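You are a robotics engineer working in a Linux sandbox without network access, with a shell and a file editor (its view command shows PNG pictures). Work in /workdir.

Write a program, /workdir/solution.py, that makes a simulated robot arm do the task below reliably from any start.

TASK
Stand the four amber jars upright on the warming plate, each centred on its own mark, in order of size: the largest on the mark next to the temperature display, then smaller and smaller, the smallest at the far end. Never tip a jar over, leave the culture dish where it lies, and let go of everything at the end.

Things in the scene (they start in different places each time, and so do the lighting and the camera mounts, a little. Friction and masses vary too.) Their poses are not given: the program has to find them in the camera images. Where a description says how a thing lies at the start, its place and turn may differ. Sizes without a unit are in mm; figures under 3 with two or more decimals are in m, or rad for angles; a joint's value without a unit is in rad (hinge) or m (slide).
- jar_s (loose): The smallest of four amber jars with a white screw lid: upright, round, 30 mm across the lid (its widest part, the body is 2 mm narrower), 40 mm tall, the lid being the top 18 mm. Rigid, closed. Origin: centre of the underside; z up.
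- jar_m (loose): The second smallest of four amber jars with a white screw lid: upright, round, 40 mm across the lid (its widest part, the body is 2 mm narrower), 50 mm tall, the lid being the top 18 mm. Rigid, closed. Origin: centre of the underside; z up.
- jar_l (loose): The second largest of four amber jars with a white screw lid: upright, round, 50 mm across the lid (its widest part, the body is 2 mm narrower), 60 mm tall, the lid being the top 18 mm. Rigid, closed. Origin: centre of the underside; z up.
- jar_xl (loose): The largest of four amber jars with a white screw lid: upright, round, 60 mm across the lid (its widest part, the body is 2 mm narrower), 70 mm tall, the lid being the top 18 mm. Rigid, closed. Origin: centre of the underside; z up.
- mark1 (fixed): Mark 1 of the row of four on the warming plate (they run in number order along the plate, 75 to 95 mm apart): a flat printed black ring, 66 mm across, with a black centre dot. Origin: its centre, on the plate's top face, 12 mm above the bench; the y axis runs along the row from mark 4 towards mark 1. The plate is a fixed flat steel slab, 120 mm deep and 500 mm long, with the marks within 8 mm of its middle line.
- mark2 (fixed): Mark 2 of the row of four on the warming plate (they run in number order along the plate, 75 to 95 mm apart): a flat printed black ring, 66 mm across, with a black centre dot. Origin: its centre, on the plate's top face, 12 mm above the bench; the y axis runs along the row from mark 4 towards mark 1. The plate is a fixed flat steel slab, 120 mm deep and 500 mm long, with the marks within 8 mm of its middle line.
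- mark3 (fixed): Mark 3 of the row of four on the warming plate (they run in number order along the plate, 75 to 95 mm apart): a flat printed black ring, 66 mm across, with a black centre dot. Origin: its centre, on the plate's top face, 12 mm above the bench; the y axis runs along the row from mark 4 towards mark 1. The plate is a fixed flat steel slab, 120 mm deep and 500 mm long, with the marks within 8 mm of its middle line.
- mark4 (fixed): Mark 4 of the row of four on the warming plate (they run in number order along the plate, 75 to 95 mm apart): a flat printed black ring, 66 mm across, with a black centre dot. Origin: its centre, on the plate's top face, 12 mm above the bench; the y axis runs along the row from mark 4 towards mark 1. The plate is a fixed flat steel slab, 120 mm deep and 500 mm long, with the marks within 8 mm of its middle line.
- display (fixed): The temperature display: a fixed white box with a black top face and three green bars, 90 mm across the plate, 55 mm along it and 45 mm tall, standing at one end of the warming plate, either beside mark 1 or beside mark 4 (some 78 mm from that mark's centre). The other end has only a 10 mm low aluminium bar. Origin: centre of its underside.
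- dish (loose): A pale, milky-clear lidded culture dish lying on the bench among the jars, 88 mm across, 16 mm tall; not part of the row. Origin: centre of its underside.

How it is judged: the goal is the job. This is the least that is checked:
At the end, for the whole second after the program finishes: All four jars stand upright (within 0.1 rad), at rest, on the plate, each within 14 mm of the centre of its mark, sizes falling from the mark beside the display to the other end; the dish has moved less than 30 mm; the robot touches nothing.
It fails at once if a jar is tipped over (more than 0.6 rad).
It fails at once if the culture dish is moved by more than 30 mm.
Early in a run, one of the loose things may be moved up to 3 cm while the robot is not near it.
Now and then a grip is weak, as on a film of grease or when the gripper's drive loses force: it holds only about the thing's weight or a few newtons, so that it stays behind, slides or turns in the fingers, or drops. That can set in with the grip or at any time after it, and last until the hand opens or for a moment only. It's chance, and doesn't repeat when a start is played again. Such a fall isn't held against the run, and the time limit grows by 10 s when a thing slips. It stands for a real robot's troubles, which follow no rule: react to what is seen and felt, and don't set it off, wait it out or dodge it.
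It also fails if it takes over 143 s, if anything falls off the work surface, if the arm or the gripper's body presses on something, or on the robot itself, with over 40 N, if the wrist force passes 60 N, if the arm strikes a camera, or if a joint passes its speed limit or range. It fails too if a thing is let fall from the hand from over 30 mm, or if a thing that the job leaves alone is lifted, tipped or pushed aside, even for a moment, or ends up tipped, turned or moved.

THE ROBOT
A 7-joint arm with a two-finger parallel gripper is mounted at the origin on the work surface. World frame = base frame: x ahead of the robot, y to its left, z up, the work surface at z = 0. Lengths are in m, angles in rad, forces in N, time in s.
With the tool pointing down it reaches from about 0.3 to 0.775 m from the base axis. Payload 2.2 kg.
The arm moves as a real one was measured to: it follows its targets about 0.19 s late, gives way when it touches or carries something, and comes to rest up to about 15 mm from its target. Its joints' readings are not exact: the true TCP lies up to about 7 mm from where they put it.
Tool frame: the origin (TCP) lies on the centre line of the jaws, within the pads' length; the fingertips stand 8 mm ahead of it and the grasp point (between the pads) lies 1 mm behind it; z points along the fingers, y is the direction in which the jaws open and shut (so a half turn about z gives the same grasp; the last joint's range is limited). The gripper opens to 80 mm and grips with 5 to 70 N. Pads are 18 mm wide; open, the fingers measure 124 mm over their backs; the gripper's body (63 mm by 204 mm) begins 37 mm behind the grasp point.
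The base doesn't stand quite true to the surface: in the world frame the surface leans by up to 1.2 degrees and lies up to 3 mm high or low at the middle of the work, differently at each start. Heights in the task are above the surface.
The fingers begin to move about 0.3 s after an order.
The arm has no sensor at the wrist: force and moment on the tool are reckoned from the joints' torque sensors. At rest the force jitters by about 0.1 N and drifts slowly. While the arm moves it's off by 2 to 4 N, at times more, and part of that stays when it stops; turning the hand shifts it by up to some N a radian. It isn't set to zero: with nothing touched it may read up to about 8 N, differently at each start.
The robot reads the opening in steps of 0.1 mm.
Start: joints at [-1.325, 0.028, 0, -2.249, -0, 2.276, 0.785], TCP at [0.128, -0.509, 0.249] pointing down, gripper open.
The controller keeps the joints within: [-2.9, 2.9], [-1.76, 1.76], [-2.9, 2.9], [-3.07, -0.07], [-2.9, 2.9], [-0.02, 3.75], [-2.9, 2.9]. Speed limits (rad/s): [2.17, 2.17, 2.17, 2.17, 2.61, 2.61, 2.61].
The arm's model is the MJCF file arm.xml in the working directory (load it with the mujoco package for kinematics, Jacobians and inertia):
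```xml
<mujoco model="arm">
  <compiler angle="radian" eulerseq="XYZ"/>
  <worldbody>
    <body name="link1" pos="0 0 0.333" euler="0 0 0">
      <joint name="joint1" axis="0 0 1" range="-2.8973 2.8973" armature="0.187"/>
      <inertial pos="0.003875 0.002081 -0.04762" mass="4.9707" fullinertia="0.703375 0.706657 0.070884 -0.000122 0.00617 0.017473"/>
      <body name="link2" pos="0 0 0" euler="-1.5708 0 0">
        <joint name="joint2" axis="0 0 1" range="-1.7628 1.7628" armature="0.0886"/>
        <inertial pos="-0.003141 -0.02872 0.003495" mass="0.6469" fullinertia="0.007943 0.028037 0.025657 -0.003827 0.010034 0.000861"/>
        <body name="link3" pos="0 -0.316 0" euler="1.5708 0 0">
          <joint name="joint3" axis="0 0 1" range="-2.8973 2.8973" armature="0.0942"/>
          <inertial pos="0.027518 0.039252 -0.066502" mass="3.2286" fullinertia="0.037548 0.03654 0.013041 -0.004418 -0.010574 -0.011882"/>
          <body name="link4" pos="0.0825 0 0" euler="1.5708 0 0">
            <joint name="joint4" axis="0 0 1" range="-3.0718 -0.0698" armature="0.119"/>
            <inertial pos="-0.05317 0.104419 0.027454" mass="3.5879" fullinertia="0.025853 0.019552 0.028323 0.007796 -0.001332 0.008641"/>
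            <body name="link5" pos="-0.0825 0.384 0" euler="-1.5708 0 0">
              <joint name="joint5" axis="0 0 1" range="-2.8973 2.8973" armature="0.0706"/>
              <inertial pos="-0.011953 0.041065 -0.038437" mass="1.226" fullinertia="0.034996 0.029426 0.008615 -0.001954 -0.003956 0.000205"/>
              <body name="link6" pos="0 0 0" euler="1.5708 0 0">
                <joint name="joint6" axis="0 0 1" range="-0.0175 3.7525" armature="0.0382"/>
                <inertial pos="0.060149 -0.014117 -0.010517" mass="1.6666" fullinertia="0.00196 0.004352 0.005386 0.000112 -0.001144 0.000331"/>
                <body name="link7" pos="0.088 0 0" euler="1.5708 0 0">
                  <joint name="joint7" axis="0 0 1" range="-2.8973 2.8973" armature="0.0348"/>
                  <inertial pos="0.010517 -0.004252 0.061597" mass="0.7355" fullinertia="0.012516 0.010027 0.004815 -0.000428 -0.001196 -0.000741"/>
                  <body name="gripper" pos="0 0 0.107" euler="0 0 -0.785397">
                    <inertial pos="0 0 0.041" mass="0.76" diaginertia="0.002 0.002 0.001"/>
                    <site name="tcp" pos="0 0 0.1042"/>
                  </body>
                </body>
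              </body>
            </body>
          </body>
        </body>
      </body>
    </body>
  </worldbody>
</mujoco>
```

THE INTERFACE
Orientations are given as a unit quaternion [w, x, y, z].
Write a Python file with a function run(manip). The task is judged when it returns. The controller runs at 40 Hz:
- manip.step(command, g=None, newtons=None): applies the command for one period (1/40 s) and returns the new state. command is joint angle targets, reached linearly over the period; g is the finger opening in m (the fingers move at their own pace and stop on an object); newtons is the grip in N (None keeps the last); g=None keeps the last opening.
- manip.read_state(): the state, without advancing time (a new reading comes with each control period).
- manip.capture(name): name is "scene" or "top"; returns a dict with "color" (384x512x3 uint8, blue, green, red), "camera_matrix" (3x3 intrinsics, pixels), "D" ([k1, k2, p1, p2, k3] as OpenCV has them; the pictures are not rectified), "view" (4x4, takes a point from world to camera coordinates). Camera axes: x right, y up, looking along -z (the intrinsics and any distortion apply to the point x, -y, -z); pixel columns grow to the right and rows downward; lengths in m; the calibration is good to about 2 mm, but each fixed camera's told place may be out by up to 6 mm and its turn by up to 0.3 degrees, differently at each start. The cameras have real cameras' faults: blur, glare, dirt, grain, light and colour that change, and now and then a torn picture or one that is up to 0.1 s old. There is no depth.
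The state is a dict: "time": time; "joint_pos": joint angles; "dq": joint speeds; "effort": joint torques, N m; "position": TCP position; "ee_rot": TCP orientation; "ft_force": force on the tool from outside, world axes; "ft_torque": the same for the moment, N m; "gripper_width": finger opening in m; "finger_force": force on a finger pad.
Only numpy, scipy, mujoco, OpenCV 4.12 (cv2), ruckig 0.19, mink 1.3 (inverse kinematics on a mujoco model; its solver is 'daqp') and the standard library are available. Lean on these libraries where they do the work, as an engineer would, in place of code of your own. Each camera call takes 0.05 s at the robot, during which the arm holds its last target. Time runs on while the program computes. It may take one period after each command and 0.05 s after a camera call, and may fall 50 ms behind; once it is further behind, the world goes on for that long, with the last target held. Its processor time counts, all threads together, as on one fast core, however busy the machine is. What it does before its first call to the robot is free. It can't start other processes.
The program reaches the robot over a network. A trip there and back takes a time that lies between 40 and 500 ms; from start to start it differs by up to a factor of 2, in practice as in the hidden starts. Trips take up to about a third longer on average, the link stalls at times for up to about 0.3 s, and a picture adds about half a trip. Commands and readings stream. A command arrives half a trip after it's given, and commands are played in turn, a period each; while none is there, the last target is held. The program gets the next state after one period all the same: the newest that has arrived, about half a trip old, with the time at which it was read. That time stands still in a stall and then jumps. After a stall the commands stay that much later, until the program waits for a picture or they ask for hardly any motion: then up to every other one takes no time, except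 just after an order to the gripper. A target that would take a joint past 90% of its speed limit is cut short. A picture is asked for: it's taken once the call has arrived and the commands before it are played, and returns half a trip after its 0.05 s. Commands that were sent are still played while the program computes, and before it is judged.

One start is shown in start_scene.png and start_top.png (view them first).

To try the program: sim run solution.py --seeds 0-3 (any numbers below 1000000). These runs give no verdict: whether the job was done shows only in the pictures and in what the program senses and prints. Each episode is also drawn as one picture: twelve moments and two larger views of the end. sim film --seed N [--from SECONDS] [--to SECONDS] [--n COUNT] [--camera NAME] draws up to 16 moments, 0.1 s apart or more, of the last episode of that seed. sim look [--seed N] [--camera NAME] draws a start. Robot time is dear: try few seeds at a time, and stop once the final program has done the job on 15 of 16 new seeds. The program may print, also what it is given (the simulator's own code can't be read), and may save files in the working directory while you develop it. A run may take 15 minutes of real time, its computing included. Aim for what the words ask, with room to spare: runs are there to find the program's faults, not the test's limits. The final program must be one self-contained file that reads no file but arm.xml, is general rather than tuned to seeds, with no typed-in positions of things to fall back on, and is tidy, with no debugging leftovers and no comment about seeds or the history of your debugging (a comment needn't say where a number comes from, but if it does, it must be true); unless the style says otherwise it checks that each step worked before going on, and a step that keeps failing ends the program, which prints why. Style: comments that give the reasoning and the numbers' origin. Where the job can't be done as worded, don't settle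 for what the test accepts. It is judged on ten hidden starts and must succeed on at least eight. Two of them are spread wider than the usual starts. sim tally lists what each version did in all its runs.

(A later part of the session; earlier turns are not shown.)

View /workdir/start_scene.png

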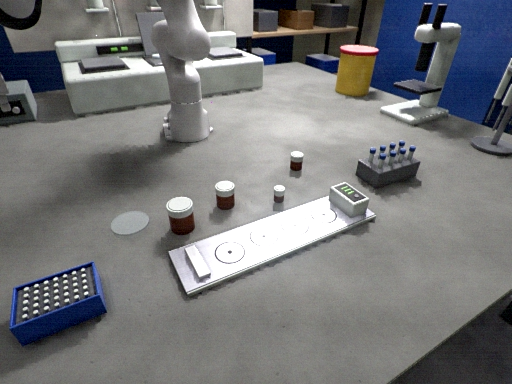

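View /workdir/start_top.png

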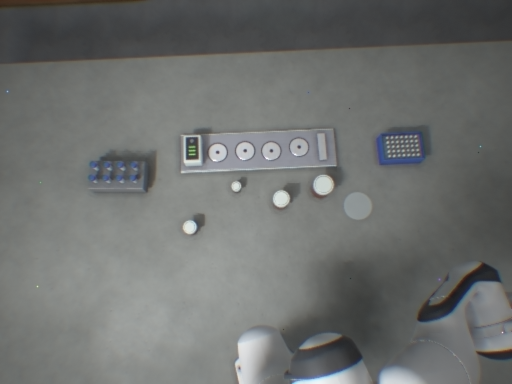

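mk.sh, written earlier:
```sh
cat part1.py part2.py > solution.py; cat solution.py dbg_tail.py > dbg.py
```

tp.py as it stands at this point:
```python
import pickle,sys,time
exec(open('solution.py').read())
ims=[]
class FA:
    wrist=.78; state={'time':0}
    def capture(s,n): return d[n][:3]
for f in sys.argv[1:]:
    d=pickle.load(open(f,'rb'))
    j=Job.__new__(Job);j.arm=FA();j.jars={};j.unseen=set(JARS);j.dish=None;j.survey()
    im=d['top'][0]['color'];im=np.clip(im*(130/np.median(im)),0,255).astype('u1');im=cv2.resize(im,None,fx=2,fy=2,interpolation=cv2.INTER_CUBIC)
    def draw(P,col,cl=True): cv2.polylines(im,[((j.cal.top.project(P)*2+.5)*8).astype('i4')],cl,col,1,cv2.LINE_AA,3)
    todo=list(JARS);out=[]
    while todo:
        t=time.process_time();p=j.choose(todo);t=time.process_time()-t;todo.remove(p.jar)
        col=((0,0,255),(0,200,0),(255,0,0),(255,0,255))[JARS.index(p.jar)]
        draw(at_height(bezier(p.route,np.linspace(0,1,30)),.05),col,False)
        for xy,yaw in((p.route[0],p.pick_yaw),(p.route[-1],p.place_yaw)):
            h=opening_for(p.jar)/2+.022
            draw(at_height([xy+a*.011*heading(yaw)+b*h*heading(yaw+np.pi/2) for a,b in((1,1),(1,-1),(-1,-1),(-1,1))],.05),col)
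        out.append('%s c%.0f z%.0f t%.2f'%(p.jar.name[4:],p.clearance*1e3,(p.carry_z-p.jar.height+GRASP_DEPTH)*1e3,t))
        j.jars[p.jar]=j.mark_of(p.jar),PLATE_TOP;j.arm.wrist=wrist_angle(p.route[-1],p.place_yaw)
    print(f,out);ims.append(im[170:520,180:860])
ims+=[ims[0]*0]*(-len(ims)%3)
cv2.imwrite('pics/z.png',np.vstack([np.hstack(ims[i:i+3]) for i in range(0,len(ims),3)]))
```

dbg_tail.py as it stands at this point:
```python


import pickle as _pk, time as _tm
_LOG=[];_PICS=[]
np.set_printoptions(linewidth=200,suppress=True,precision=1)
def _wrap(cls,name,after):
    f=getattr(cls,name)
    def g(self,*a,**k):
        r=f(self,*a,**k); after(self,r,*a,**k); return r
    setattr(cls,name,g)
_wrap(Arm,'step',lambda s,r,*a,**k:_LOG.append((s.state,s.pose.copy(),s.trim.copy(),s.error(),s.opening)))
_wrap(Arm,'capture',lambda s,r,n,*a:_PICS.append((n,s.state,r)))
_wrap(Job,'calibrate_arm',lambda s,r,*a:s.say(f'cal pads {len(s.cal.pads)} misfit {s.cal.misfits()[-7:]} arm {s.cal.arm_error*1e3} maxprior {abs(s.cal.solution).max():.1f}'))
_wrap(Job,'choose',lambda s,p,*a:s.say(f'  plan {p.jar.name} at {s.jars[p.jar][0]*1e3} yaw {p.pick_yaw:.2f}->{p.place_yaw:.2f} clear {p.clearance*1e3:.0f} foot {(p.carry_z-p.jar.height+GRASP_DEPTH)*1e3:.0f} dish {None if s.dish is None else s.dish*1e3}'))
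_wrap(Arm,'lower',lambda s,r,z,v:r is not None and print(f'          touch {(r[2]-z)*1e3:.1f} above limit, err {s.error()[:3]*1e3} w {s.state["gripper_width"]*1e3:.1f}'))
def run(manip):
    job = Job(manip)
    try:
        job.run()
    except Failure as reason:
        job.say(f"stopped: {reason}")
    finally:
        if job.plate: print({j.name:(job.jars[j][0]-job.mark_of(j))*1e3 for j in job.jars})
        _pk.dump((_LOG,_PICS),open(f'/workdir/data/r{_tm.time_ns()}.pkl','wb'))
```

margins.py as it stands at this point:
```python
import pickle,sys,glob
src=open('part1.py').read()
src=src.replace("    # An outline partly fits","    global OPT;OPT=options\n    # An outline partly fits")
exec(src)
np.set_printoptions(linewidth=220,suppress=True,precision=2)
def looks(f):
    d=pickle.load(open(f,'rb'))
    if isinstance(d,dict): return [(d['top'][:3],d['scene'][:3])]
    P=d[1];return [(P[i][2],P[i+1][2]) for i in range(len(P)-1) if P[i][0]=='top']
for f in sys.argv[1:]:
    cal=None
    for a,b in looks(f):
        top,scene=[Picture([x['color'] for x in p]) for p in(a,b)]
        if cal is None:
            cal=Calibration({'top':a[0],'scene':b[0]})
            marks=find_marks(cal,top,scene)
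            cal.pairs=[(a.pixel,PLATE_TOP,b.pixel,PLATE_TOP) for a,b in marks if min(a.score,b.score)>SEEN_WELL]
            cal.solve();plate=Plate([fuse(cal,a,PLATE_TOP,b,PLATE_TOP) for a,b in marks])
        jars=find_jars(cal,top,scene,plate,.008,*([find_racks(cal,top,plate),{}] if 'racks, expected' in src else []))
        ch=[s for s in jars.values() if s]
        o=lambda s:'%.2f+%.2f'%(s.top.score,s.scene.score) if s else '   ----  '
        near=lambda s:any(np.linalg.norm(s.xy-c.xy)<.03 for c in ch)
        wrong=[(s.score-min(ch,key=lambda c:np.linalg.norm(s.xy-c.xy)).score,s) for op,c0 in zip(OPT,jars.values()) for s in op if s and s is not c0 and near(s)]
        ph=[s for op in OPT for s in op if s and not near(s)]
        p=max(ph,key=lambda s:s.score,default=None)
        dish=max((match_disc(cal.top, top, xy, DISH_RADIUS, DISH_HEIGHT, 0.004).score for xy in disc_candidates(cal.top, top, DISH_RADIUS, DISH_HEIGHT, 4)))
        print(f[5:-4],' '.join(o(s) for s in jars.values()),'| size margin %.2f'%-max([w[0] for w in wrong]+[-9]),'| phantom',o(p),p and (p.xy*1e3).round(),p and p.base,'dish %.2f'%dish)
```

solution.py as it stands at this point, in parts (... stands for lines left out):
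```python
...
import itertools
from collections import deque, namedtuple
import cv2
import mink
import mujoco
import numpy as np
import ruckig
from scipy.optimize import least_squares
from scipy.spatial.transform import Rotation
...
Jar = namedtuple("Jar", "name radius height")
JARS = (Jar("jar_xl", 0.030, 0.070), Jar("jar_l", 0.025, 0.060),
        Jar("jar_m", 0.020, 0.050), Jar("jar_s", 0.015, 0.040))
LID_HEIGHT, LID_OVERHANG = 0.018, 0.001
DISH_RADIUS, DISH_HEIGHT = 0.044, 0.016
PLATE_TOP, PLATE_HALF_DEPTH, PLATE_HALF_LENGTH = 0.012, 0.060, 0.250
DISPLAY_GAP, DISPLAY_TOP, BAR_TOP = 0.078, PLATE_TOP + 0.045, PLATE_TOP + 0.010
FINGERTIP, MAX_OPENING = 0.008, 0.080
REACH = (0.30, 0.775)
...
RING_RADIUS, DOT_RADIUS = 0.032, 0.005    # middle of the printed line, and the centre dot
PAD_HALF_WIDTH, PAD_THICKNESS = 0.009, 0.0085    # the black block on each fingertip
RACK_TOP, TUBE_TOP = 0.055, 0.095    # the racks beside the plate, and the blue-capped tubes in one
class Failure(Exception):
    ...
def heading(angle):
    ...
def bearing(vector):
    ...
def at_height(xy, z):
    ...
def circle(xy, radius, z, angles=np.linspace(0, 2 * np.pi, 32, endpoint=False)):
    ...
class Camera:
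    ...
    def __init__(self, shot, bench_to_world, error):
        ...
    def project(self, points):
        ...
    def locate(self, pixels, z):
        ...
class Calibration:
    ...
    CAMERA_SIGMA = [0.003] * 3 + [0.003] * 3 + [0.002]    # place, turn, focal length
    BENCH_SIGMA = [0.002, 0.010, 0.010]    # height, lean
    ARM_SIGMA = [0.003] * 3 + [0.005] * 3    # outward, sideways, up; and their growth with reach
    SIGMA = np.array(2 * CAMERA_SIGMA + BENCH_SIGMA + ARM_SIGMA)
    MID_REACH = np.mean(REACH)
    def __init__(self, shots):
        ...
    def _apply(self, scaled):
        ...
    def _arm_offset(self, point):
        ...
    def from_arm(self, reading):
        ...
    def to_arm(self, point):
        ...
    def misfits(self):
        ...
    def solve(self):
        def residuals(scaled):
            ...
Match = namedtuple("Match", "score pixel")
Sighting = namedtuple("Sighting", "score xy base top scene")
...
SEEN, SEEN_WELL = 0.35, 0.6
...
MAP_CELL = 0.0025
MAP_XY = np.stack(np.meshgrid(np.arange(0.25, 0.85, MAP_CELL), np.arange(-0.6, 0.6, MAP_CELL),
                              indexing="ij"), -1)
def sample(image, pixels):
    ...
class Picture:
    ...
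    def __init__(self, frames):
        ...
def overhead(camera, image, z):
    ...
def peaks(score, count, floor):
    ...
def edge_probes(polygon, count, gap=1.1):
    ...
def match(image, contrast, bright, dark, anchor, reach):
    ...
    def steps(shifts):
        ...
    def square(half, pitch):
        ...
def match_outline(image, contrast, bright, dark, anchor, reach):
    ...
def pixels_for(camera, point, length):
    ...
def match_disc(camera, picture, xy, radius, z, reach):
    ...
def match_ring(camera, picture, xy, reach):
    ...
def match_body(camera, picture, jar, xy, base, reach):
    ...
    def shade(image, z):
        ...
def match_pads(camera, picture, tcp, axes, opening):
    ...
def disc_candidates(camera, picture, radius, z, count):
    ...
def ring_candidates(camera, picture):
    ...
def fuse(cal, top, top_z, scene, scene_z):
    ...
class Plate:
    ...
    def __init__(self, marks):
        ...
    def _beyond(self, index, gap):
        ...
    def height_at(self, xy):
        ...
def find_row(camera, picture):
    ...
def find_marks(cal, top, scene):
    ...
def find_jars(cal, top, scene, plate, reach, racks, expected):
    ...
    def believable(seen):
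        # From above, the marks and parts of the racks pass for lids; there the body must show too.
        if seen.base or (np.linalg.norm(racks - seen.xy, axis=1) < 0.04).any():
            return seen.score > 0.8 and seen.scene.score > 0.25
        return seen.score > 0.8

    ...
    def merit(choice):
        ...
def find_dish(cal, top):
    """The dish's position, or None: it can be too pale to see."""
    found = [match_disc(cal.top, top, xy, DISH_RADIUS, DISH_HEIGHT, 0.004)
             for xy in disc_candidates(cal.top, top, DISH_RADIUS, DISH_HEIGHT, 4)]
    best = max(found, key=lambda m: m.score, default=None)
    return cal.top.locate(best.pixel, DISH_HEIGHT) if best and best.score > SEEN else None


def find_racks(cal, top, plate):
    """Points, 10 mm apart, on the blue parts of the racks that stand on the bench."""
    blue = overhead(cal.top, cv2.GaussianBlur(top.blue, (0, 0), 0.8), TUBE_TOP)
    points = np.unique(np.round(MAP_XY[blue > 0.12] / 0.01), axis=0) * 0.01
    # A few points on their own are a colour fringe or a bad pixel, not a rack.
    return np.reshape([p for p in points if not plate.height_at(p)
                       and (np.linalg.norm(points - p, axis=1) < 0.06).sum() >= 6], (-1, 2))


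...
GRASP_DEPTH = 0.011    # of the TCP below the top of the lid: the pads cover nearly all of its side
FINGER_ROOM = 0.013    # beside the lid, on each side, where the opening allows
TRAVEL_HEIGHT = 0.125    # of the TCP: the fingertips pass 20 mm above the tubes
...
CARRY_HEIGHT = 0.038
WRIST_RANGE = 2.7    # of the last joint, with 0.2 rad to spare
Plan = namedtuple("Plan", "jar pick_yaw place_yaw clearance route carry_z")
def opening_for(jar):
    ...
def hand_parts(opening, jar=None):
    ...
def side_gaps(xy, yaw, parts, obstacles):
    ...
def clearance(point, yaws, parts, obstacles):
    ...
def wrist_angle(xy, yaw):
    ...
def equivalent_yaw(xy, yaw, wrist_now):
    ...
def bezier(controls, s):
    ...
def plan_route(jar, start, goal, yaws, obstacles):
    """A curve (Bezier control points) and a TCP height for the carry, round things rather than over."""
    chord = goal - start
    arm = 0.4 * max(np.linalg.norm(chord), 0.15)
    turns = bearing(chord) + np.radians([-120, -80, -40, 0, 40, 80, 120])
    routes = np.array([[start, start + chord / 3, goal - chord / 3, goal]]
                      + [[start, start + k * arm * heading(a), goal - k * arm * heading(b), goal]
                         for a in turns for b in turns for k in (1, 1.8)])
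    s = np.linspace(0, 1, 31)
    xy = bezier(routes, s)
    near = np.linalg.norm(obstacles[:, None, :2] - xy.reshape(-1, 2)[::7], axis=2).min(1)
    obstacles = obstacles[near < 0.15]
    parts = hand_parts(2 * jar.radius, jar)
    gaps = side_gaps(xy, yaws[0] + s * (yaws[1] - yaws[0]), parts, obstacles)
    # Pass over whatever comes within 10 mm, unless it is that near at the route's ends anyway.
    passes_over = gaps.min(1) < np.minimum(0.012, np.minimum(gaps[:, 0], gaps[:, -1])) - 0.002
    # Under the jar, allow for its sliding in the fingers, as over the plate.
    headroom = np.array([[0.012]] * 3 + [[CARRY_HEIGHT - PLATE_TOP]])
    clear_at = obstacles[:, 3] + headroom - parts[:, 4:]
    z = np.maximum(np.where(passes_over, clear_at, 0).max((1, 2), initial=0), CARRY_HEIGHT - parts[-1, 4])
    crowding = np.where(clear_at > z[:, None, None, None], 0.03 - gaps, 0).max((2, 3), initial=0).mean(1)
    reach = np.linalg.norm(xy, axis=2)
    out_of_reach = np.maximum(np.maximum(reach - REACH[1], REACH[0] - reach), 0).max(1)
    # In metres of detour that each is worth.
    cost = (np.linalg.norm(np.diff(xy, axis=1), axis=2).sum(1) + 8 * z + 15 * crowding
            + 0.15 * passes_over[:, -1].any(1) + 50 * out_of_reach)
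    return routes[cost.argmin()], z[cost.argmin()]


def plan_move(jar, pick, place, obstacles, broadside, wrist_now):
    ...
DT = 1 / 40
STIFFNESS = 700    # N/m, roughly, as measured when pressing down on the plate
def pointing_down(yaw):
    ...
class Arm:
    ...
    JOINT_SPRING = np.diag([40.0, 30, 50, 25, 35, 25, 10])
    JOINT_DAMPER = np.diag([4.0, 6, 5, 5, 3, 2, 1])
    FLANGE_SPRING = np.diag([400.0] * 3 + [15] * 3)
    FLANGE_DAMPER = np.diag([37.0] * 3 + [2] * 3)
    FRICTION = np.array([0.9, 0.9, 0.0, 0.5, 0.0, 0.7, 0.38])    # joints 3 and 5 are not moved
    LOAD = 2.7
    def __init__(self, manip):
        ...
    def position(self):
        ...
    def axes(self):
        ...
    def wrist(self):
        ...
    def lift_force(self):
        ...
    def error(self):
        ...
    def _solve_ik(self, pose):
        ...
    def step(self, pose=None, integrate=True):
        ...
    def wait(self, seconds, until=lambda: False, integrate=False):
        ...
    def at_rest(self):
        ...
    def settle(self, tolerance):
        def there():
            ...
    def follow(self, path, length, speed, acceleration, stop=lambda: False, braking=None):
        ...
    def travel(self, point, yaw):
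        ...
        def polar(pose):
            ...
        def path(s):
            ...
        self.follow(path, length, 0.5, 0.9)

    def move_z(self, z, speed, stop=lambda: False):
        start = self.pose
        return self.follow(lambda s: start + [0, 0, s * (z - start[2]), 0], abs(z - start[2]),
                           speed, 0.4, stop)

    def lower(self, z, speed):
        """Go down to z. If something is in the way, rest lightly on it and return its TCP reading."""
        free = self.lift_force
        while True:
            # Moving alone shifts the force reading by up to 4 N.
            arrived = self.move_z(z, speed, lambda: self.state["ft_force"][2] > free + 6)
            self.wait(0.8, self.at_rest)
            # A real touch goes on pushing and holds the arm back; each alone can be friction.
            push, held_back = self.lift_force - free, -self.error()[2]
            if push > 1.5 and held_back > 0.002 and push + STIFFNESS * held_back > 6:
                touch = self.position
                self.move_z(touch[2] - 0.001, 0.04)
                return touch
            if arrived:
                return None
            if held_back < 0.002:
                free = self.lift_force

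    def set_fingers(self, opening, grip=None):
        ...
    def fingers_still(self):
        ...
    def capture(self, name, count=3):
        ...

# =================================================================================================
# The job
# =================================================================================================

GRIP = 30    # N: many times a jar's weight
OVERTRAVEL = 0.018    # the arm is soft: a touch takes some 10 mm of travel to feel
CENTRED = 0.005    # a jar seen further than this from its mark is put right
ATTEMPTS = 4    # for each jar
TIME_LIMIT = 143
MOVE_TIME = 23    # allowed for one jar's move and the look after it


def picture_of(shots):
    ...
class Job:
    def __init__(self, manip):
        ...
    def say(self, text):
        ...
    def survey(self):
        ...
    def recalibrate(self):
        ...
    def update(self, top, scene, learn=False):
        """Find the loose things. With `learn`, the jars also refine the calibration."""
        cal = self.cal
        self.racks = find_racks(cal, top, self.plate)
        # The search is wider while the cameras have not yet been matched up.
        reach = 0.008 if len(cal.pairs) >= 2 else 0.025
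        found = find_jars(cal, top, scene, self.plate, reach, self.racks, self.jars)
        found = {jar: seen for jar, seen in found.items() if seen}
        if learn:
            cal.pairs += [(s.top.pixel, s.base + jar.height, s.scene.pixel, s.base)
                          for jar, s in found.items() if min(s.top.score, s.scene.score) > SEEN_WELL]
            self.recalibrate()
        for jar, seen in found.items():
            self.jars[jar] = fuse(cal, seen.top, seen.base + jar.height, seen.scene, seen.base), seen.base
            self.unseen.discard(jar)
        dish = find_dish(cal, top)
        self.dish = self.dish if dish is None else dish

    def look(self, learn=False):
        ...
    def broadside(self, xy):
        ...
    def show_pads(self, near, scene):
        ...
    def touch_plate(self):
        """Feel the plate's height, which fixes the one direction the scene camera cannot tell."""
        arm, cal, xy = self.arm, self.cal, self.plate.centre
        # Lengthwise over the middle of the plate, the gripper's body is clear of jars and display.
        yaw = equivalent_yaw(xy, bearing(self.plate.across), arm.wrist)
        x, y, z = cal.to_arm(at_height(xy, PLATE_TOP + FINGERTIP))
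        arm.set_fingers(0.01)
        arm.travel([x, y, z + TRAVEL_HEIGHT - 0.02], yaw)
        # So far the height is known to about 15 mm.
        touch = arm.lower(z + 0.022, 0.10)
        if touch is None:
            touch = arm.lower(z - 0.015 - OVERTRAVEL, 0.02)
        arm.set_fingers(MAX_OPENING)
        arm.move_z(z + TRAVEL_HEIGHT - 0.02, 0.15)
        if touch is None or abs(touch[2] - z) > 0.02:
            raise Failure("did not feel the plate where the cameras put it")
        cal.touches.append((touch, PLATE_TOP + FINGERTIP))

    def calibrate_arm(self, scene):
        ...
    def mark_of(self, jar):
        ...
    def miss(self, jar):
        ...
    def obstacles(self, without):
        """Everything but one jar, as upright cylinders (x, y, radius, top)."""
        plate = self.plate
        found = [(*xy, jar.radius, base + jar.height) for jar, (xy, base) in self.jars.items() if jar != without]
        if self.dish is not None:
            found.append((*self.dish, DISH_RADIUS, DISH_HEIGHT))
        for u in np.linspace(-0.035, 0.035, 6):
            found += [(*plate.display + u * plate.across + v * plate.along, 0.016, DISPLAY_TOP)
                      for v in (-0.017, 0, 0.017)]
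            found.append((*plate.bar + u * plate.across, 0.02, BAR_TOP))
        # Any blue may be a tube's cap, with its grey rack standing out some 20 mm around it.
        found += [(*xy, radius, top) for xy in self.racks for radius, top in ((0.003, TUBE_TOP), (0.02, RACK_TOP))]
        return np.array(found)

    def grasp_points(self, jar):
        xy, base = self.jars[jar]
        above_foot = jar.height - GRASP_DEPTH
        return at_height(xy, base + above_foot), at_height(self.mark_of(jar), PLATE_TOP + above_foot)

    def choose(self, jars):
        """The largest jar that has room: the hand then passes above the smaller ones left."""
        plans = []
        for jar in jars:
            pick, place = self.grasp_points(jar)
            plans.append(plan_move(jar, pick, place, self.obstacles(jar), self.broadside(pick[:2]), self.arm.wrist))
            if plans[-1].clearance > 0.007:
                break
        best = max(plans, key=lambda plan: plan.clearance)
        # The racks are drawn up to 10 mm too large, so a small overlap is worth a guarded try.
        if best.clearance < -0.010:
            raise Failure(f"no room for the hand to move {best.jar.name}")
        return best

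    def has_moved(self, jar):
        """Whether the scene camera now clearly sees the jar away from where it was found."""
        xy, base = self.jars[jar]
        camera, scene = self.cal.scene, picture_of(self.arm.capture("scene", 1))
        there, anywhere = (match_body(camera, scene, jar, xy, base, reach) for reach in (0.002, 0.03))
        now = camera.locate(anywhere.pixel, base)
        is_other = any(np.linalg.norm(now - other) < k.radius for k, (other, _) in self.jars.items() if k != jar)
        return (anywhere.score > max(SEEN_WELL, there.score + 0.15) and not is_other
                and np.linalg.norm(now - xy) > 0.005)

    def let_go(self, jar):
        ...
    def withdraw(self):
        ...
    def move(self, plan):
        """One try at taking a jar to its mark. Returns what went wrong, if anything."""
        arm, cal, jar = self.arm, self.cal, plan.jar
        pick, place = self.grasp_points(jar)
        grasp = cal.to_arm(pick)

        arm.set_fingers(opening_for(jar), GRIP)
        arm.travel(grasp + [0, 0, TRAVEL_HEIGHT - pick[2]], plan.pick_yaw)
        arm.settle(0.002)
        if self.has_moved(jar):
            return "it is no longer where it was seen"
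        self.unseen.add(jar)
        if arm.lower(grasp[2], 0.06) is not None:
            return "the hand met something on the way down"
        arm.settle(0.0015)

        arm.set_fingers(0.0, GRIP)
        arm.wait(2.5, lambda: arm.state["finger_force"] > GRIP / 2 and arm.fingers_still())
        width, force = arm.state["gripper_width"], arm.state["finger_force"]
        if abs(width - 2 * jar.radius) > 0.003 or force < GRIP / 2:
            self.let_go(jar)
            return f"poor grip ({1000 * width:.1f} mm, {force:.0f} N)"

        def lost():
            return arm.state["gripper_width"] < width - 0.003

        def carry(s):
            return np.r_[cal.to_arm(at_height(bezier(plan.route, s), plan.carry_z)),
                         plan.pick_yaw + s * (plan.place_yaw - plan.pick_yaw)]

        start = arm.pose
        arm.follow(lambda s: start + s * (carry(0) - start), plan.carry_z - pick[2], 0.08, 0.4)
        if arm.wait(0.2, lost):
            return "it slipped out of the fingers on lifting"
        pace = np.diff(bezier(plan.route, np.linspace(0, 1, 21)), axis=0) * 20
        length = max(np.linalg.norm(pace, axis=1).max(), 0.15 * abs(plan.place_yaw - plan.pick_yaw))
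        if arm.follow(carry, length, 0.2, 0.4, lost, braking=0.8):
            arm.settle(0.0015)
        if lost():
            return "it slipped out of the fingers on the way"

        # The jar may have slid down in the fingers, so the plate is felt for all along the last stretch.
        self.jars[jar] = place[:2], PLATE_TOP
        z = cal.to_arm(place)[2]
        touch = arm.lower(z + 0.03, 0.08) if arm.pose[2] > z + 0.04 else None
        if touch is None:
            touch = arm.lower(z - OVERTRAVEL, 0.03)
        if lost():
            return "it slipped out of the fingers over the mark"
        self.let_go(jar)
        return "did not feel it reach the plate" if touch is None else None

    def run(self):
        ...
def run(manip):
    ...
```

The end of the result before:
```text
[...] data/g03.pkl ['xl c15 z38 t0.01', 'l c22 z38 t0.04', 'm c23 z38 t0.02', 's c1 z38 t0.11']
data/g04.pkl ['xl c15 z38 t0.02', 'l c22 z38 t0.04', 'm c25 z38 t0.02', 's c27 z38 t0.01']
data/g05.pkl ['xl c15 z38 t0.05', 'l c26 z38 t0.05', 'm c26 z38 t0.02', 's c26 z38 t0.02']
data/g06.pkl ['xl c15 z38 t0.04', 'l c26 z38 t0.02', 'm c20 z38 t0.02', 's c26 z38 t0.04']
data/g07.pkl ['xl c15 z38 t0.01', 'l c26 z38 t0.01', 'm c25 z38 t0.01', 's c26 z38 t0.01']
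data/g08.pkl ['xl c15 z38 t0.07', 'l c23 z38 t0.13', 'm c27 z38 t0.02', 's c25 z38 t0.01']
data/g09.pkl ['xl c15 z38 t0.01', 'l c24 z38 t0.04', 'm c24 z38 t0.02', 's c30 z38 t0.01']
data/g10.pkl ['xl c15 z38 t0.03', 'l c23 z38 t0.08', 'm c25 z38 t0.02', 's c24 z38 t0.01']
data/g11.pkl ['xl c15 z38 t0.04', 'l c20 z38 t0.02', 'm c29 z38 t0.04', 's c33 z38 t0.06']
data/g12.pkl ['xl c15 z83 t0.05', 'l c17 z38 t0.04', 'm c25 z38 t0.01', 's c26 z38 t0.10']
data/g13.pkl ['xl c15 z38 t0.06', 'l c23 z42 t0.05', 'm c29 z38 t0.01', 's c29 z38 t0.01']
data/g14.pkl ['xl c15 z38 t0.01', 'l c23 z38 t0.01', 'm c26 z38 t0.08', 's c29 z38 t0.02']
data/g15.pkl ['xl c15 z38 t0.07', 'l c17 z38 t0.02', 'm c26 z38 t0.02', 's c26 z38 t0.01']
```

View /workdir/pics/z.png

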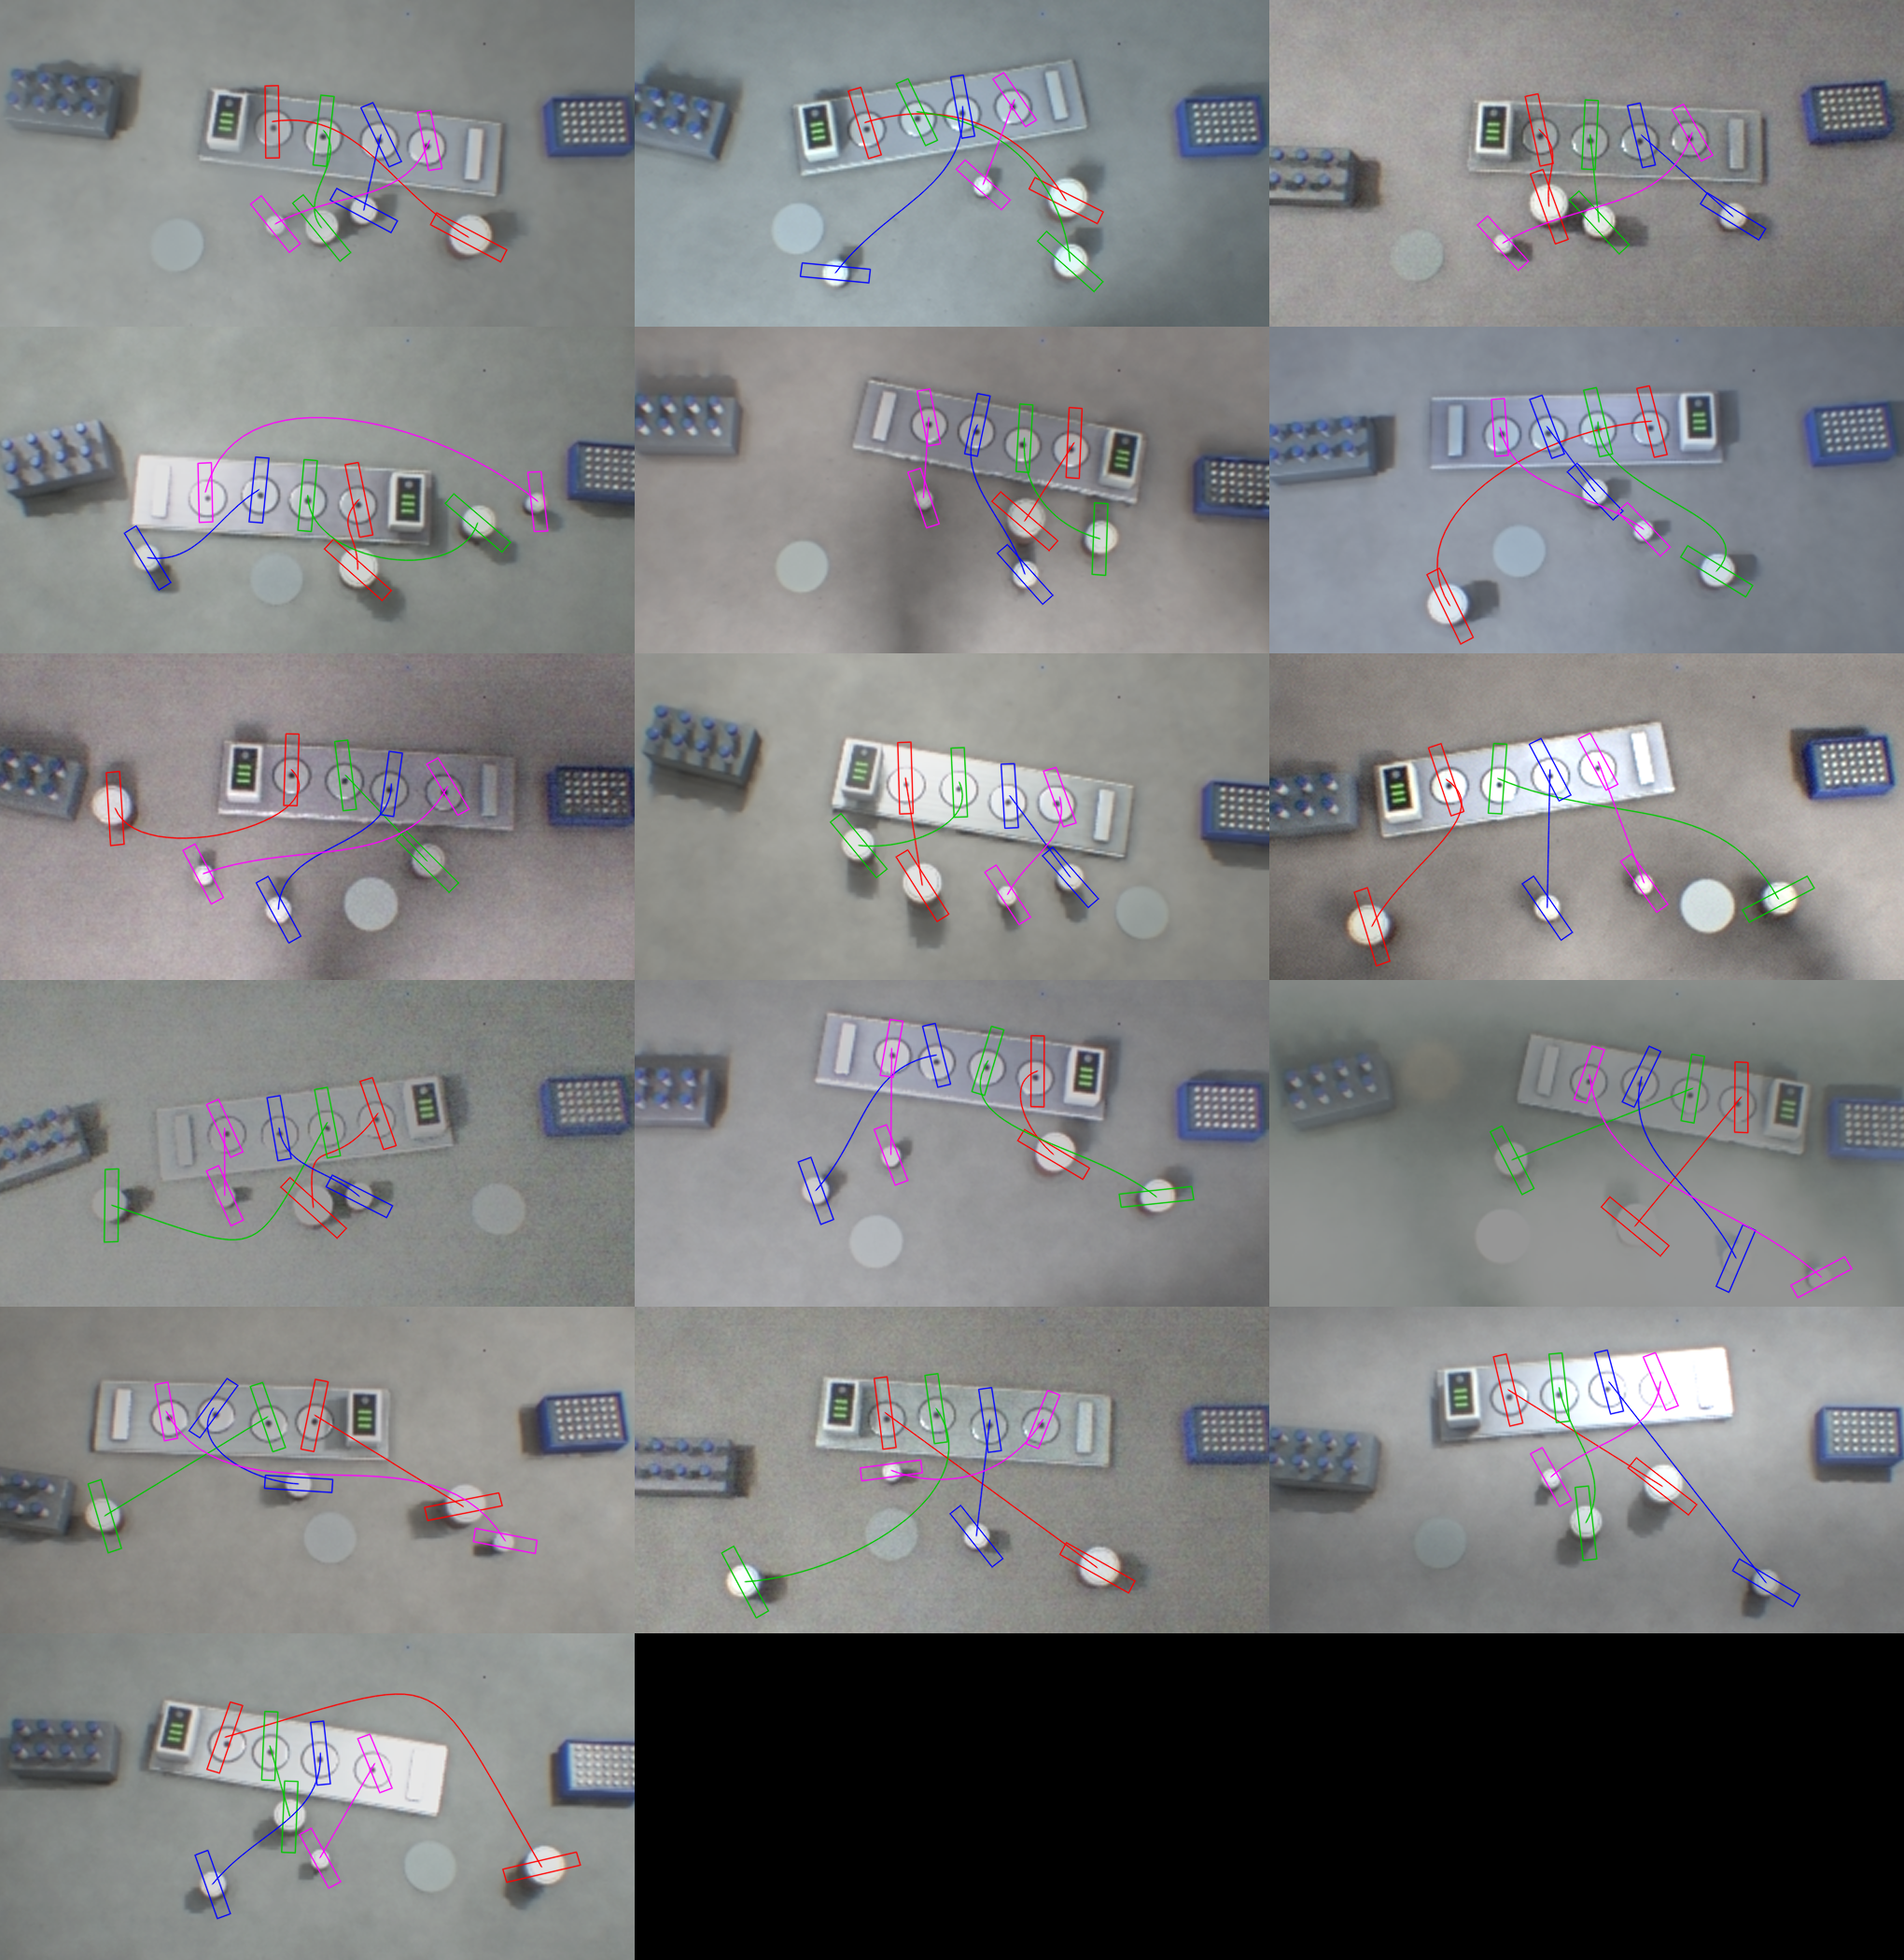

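```bash
cd /workdir; python - <<'E'
s=open('part1.py').read()
a=s.index('def find_racks')
s=s[:a]+'''def find_racks(cal, top, scene, plate):
    """The racks on the bench as upright cylinders (x, y, radius, top), found by their blue parts."""
    def blue_points(z):
        blue = overhead(cal.top, cv2.GaussianBlur(top.blue, (0, 0), 0.8), z)
        points = np.unique(np.round(MAP_XY[blue > 0.12] / 0.01), axis=0) * 0.01
        # A few points on their own are a colour fringe or a bad pixel, not a rack.
        return [p for p in points
                if not plate.height_at(p) and (np.linalg.norm(points - p, axis=1) < 0.06).sum() >= 6]

    cylinders = [(*xy, 0.005, RACK_TOP) for xy in blue_points(RACK_TOP)]
    # Where the scene camera sees blue at the same height, it is a tube's cap, and a grey rack
    # stands out some 20 mm around it.
    blue = cv2.dilate(scene.blue, np.ones((7, 7)))
    for xy in blue_points(TUBE_TOP):
        if sample(blue, cal.scene.project(at_height([[xy]], TUBE_TOP))) > 0.1:
            cylinders += [(*xy, 0.003, TUBE_TOP), (*xy, 0.02, RACK_TOP)]
    return np.reshape(cylinders, (-1, 4))
'''
s=s.replace("np.linalg.norm(racks - seen.xy","np.linalg.norm(racks[:, :2] - seen.xy")
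open('part1.py','w').write(s)

s=open('part2.py').read()
s=s.replace("find_racks(cal, top, self.plate)","find_racks(cal, top, scene, self.plate)")
a=s.index("        # Any blue may be a tube"); b=s.index("    def grasp_points")
s=s[:a]+"        return np.vstack([found, self.racks])\n\n"+s[b:]
s=s.replace('''    reach = np.linalg.norm(xy, axis=2)
    out_of_reach = np.maximum(np.maximum(reach - REACH[1], REACH[0] - reach), 0).max(1)
''','''    # Stay well within reach, so that a jar dropped on the way can be picked up again.
    reach = np.linalg.norm(xy, axis=2)
    out_of_reach = (np.maximum(reach - REACH[1], REACH[0] - reach) + 0.03).max(1, initial=0)
''')
a=s.index("    def choose"); b=s.index("    def has_moved")
s=s[:a]+'''    def choose(self, jars):
        """The plan for the next jar: the largest that has room and, if any has, a low route."""
        # Largest first, because the gripper's body then passes above all the jars that are left.
        plans = []
        for jar in jars:
            pick, place = self.grasp_points(jar)
            plan = plan_move(jar, pick, place, self.obstacles(jar), self.broadside(pick[:2]), self.arm.wrist)
            if plan.clearance > ROOM and plan.carry_z + GRASP_DEPTH - jar.height < CARRY_HEIGHT + 0.001:
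                return plan
            plans.append(plan)
        best = max(plans, key=lambda plan: min(plan.clearance, ROOM))
        # Racks and display are drawn a little too large, so a small overlap is worth a guarded try.
        if best.clearance < -0.008:
            raise Failure(f"no room for the hand to move {best.jar.name}")
        return best

'''+s[b:]
s=s.replace("CENTRED = 0.005","ROOM = 0.007    # around the hand: about twice the error left after calibration\nCENTRED = 0.005")
s=s.replace("    def lower(self, z, speed):","    def lower(self, z, speed, abort=lambda: False):")
s=s.replace('''lambda: self.state["ft_force"][2] > free + 6)
''','''lambda: self.state["ft_force"][2] > free + 6 or abort())
''').replace("            if arrived:\n","            if arrived or abort():\n")
s=s.replace("arm.lower(z + 0.03, 0.08) if","arm.lower(z + 0.03, 0.08, lost) if").replace('''        if touch is None:
            touch = arm.lower(z - OVERTRAVEL, 0.03)''','''        if touch is None and not lost():
            touch = arm.lower(z - OVERTRAVEL, 0.03, lost)''')
s=s.replace("        if self.has_moved(jar):","        if self.attempts[jar] == 1 and self.has_moved(jar):")
open('part2.py','w').write(s)
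E
sed -i 's/lambda s,r,z,v:/lambda s,r,z,*v:/' dbg_tail.py; sed -i 's/find_racks(cal,top,plate)/find_racks(cal,top,scene,plate)/' margins.py
sh mk.sh; OMP_NUM_THREADS=1 python tp.py data/g*.pkl
cat > tr.py <<'E'
import pickle,sys,time
exec(open('solution.py').read())
ims=[]
class FA:
    wrist=.78; state={'time':0}
    def capture(s,n): return d[n][:3]
for f in (3,8,11,12):
    d=pickle.load(open(f'data/g{f:02d}.pkl','rb'))
    j=Job.__new__(Job);j.arm=FA();j.jars={};j.unseen=set(JARS);j.dish=None;j.survey()
    im=cv2.resize(d['scene'][0]['color'],None,fx=2,fy=2,interpolation=cv2.INTER_CUBIC)
    for x,y,r,z in j.racks:
        if r<.01: cv2.circle(im,tuple((j.cal.scene.project(np.array([x,y,z]))*2+.5).astype(int)),1,(0,0,255) if z>.08 else (0,255,0),-1)
    ims.append(im[220:])
cv2.imwrite('pics/z.png',np.vstack([np.hstack(ims[:2]),np.hstack(ims[2:])]))
E
python tr.py
```

View /workdir/pics/z.png

```text
data/g00.pkl ['xl c15 z38 t0.06', 'l c24 z38 t0.01', 'm c26 z38 t0.01', 's c25 z38 t0.02']
data/g01.pkl ['xl c15 z38 t0.02', 'l c25 z38 t0.03', 'm c21 z38 t0.02', 's c27 z38 t0.01']
data/g02.pkl ['xl c15 z38 t0.01', 'l c23 z38 t0.01', 'm c26 z38 t0.02', 's c26 z38 t0.02']
data/g03.pkl ['xl c15 z38 t0.01', 'l c22 z38 t0.02', 'm c23 z38 t0.02', 's c12 z38 t0.05']
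data/g04.pkl ['xl c15 z38 t0.01', 'l c22 z38 t0.03', 'm c25 z38 t0.02', 's c27 z38 t0.01']
data/g05.pkl ['xl c15 z38 t0.03', 'l c26 z38 t0.03', 'm c26 z38 t0.01', 's c26 z38 t0.01']
data/g06.pkl ['xl c15 z38 t0.06', 'l c26 z38 t0.02', 'm c20 z38 t0.01', 's c26 z38 t0.03']
data/g07.pkl ['xl c15 z38 t0.01', 'l c26 z38 t0.01', 'm c25 z38 t0.01', 's c26 z38 t0.01']
data/g08.pkl ['xl c15 z38 t0.13', 'l c23 z38 t0.07', 'm c27 z38 t0.02', 's c25 z38 t0.01']
data/g09.pkl ['xl c15 z38 t0.01', 'l c24 z38 t0.04', 'm c24 z38 t0.02', 's c30 z38 t0.01']
data/g10.pkl ['xl c15 z38 t0.02', 'l c23 z38 t0.05', 'm c25 z38 t0.02', 's c24 z38 t0.01']
data/g11.pkl ['xl c15 z38 t0.02', 'l c20 z38 t0.01', 'm c29 z38 t0.02', 's c33 z38 t0.03']
data/g12.pkl ['l c28 z38 t0.09', 'm c25 z38 t0.04', 'xl c15 z38 t0.03', 's c26 z38 t0.10']
data/g13.pkl ['xl c15 z38 t0.03', 'm c41 z38 t0.05', 'l c23 z38 t0.05', 's c29 z38 t0.01']
data/g14.pkl ['xl c15 z38 t0.01', 'l c23 z38 t0.01', 'm c26 z38 t0.04', 's c29 z38 t0.01']
data/g15.pkl ['xl c15 z38 t0.04', 'l c17 z38 t0.01', 'm c26 z38 t0.01', 's c26 z38 t0.01']
```

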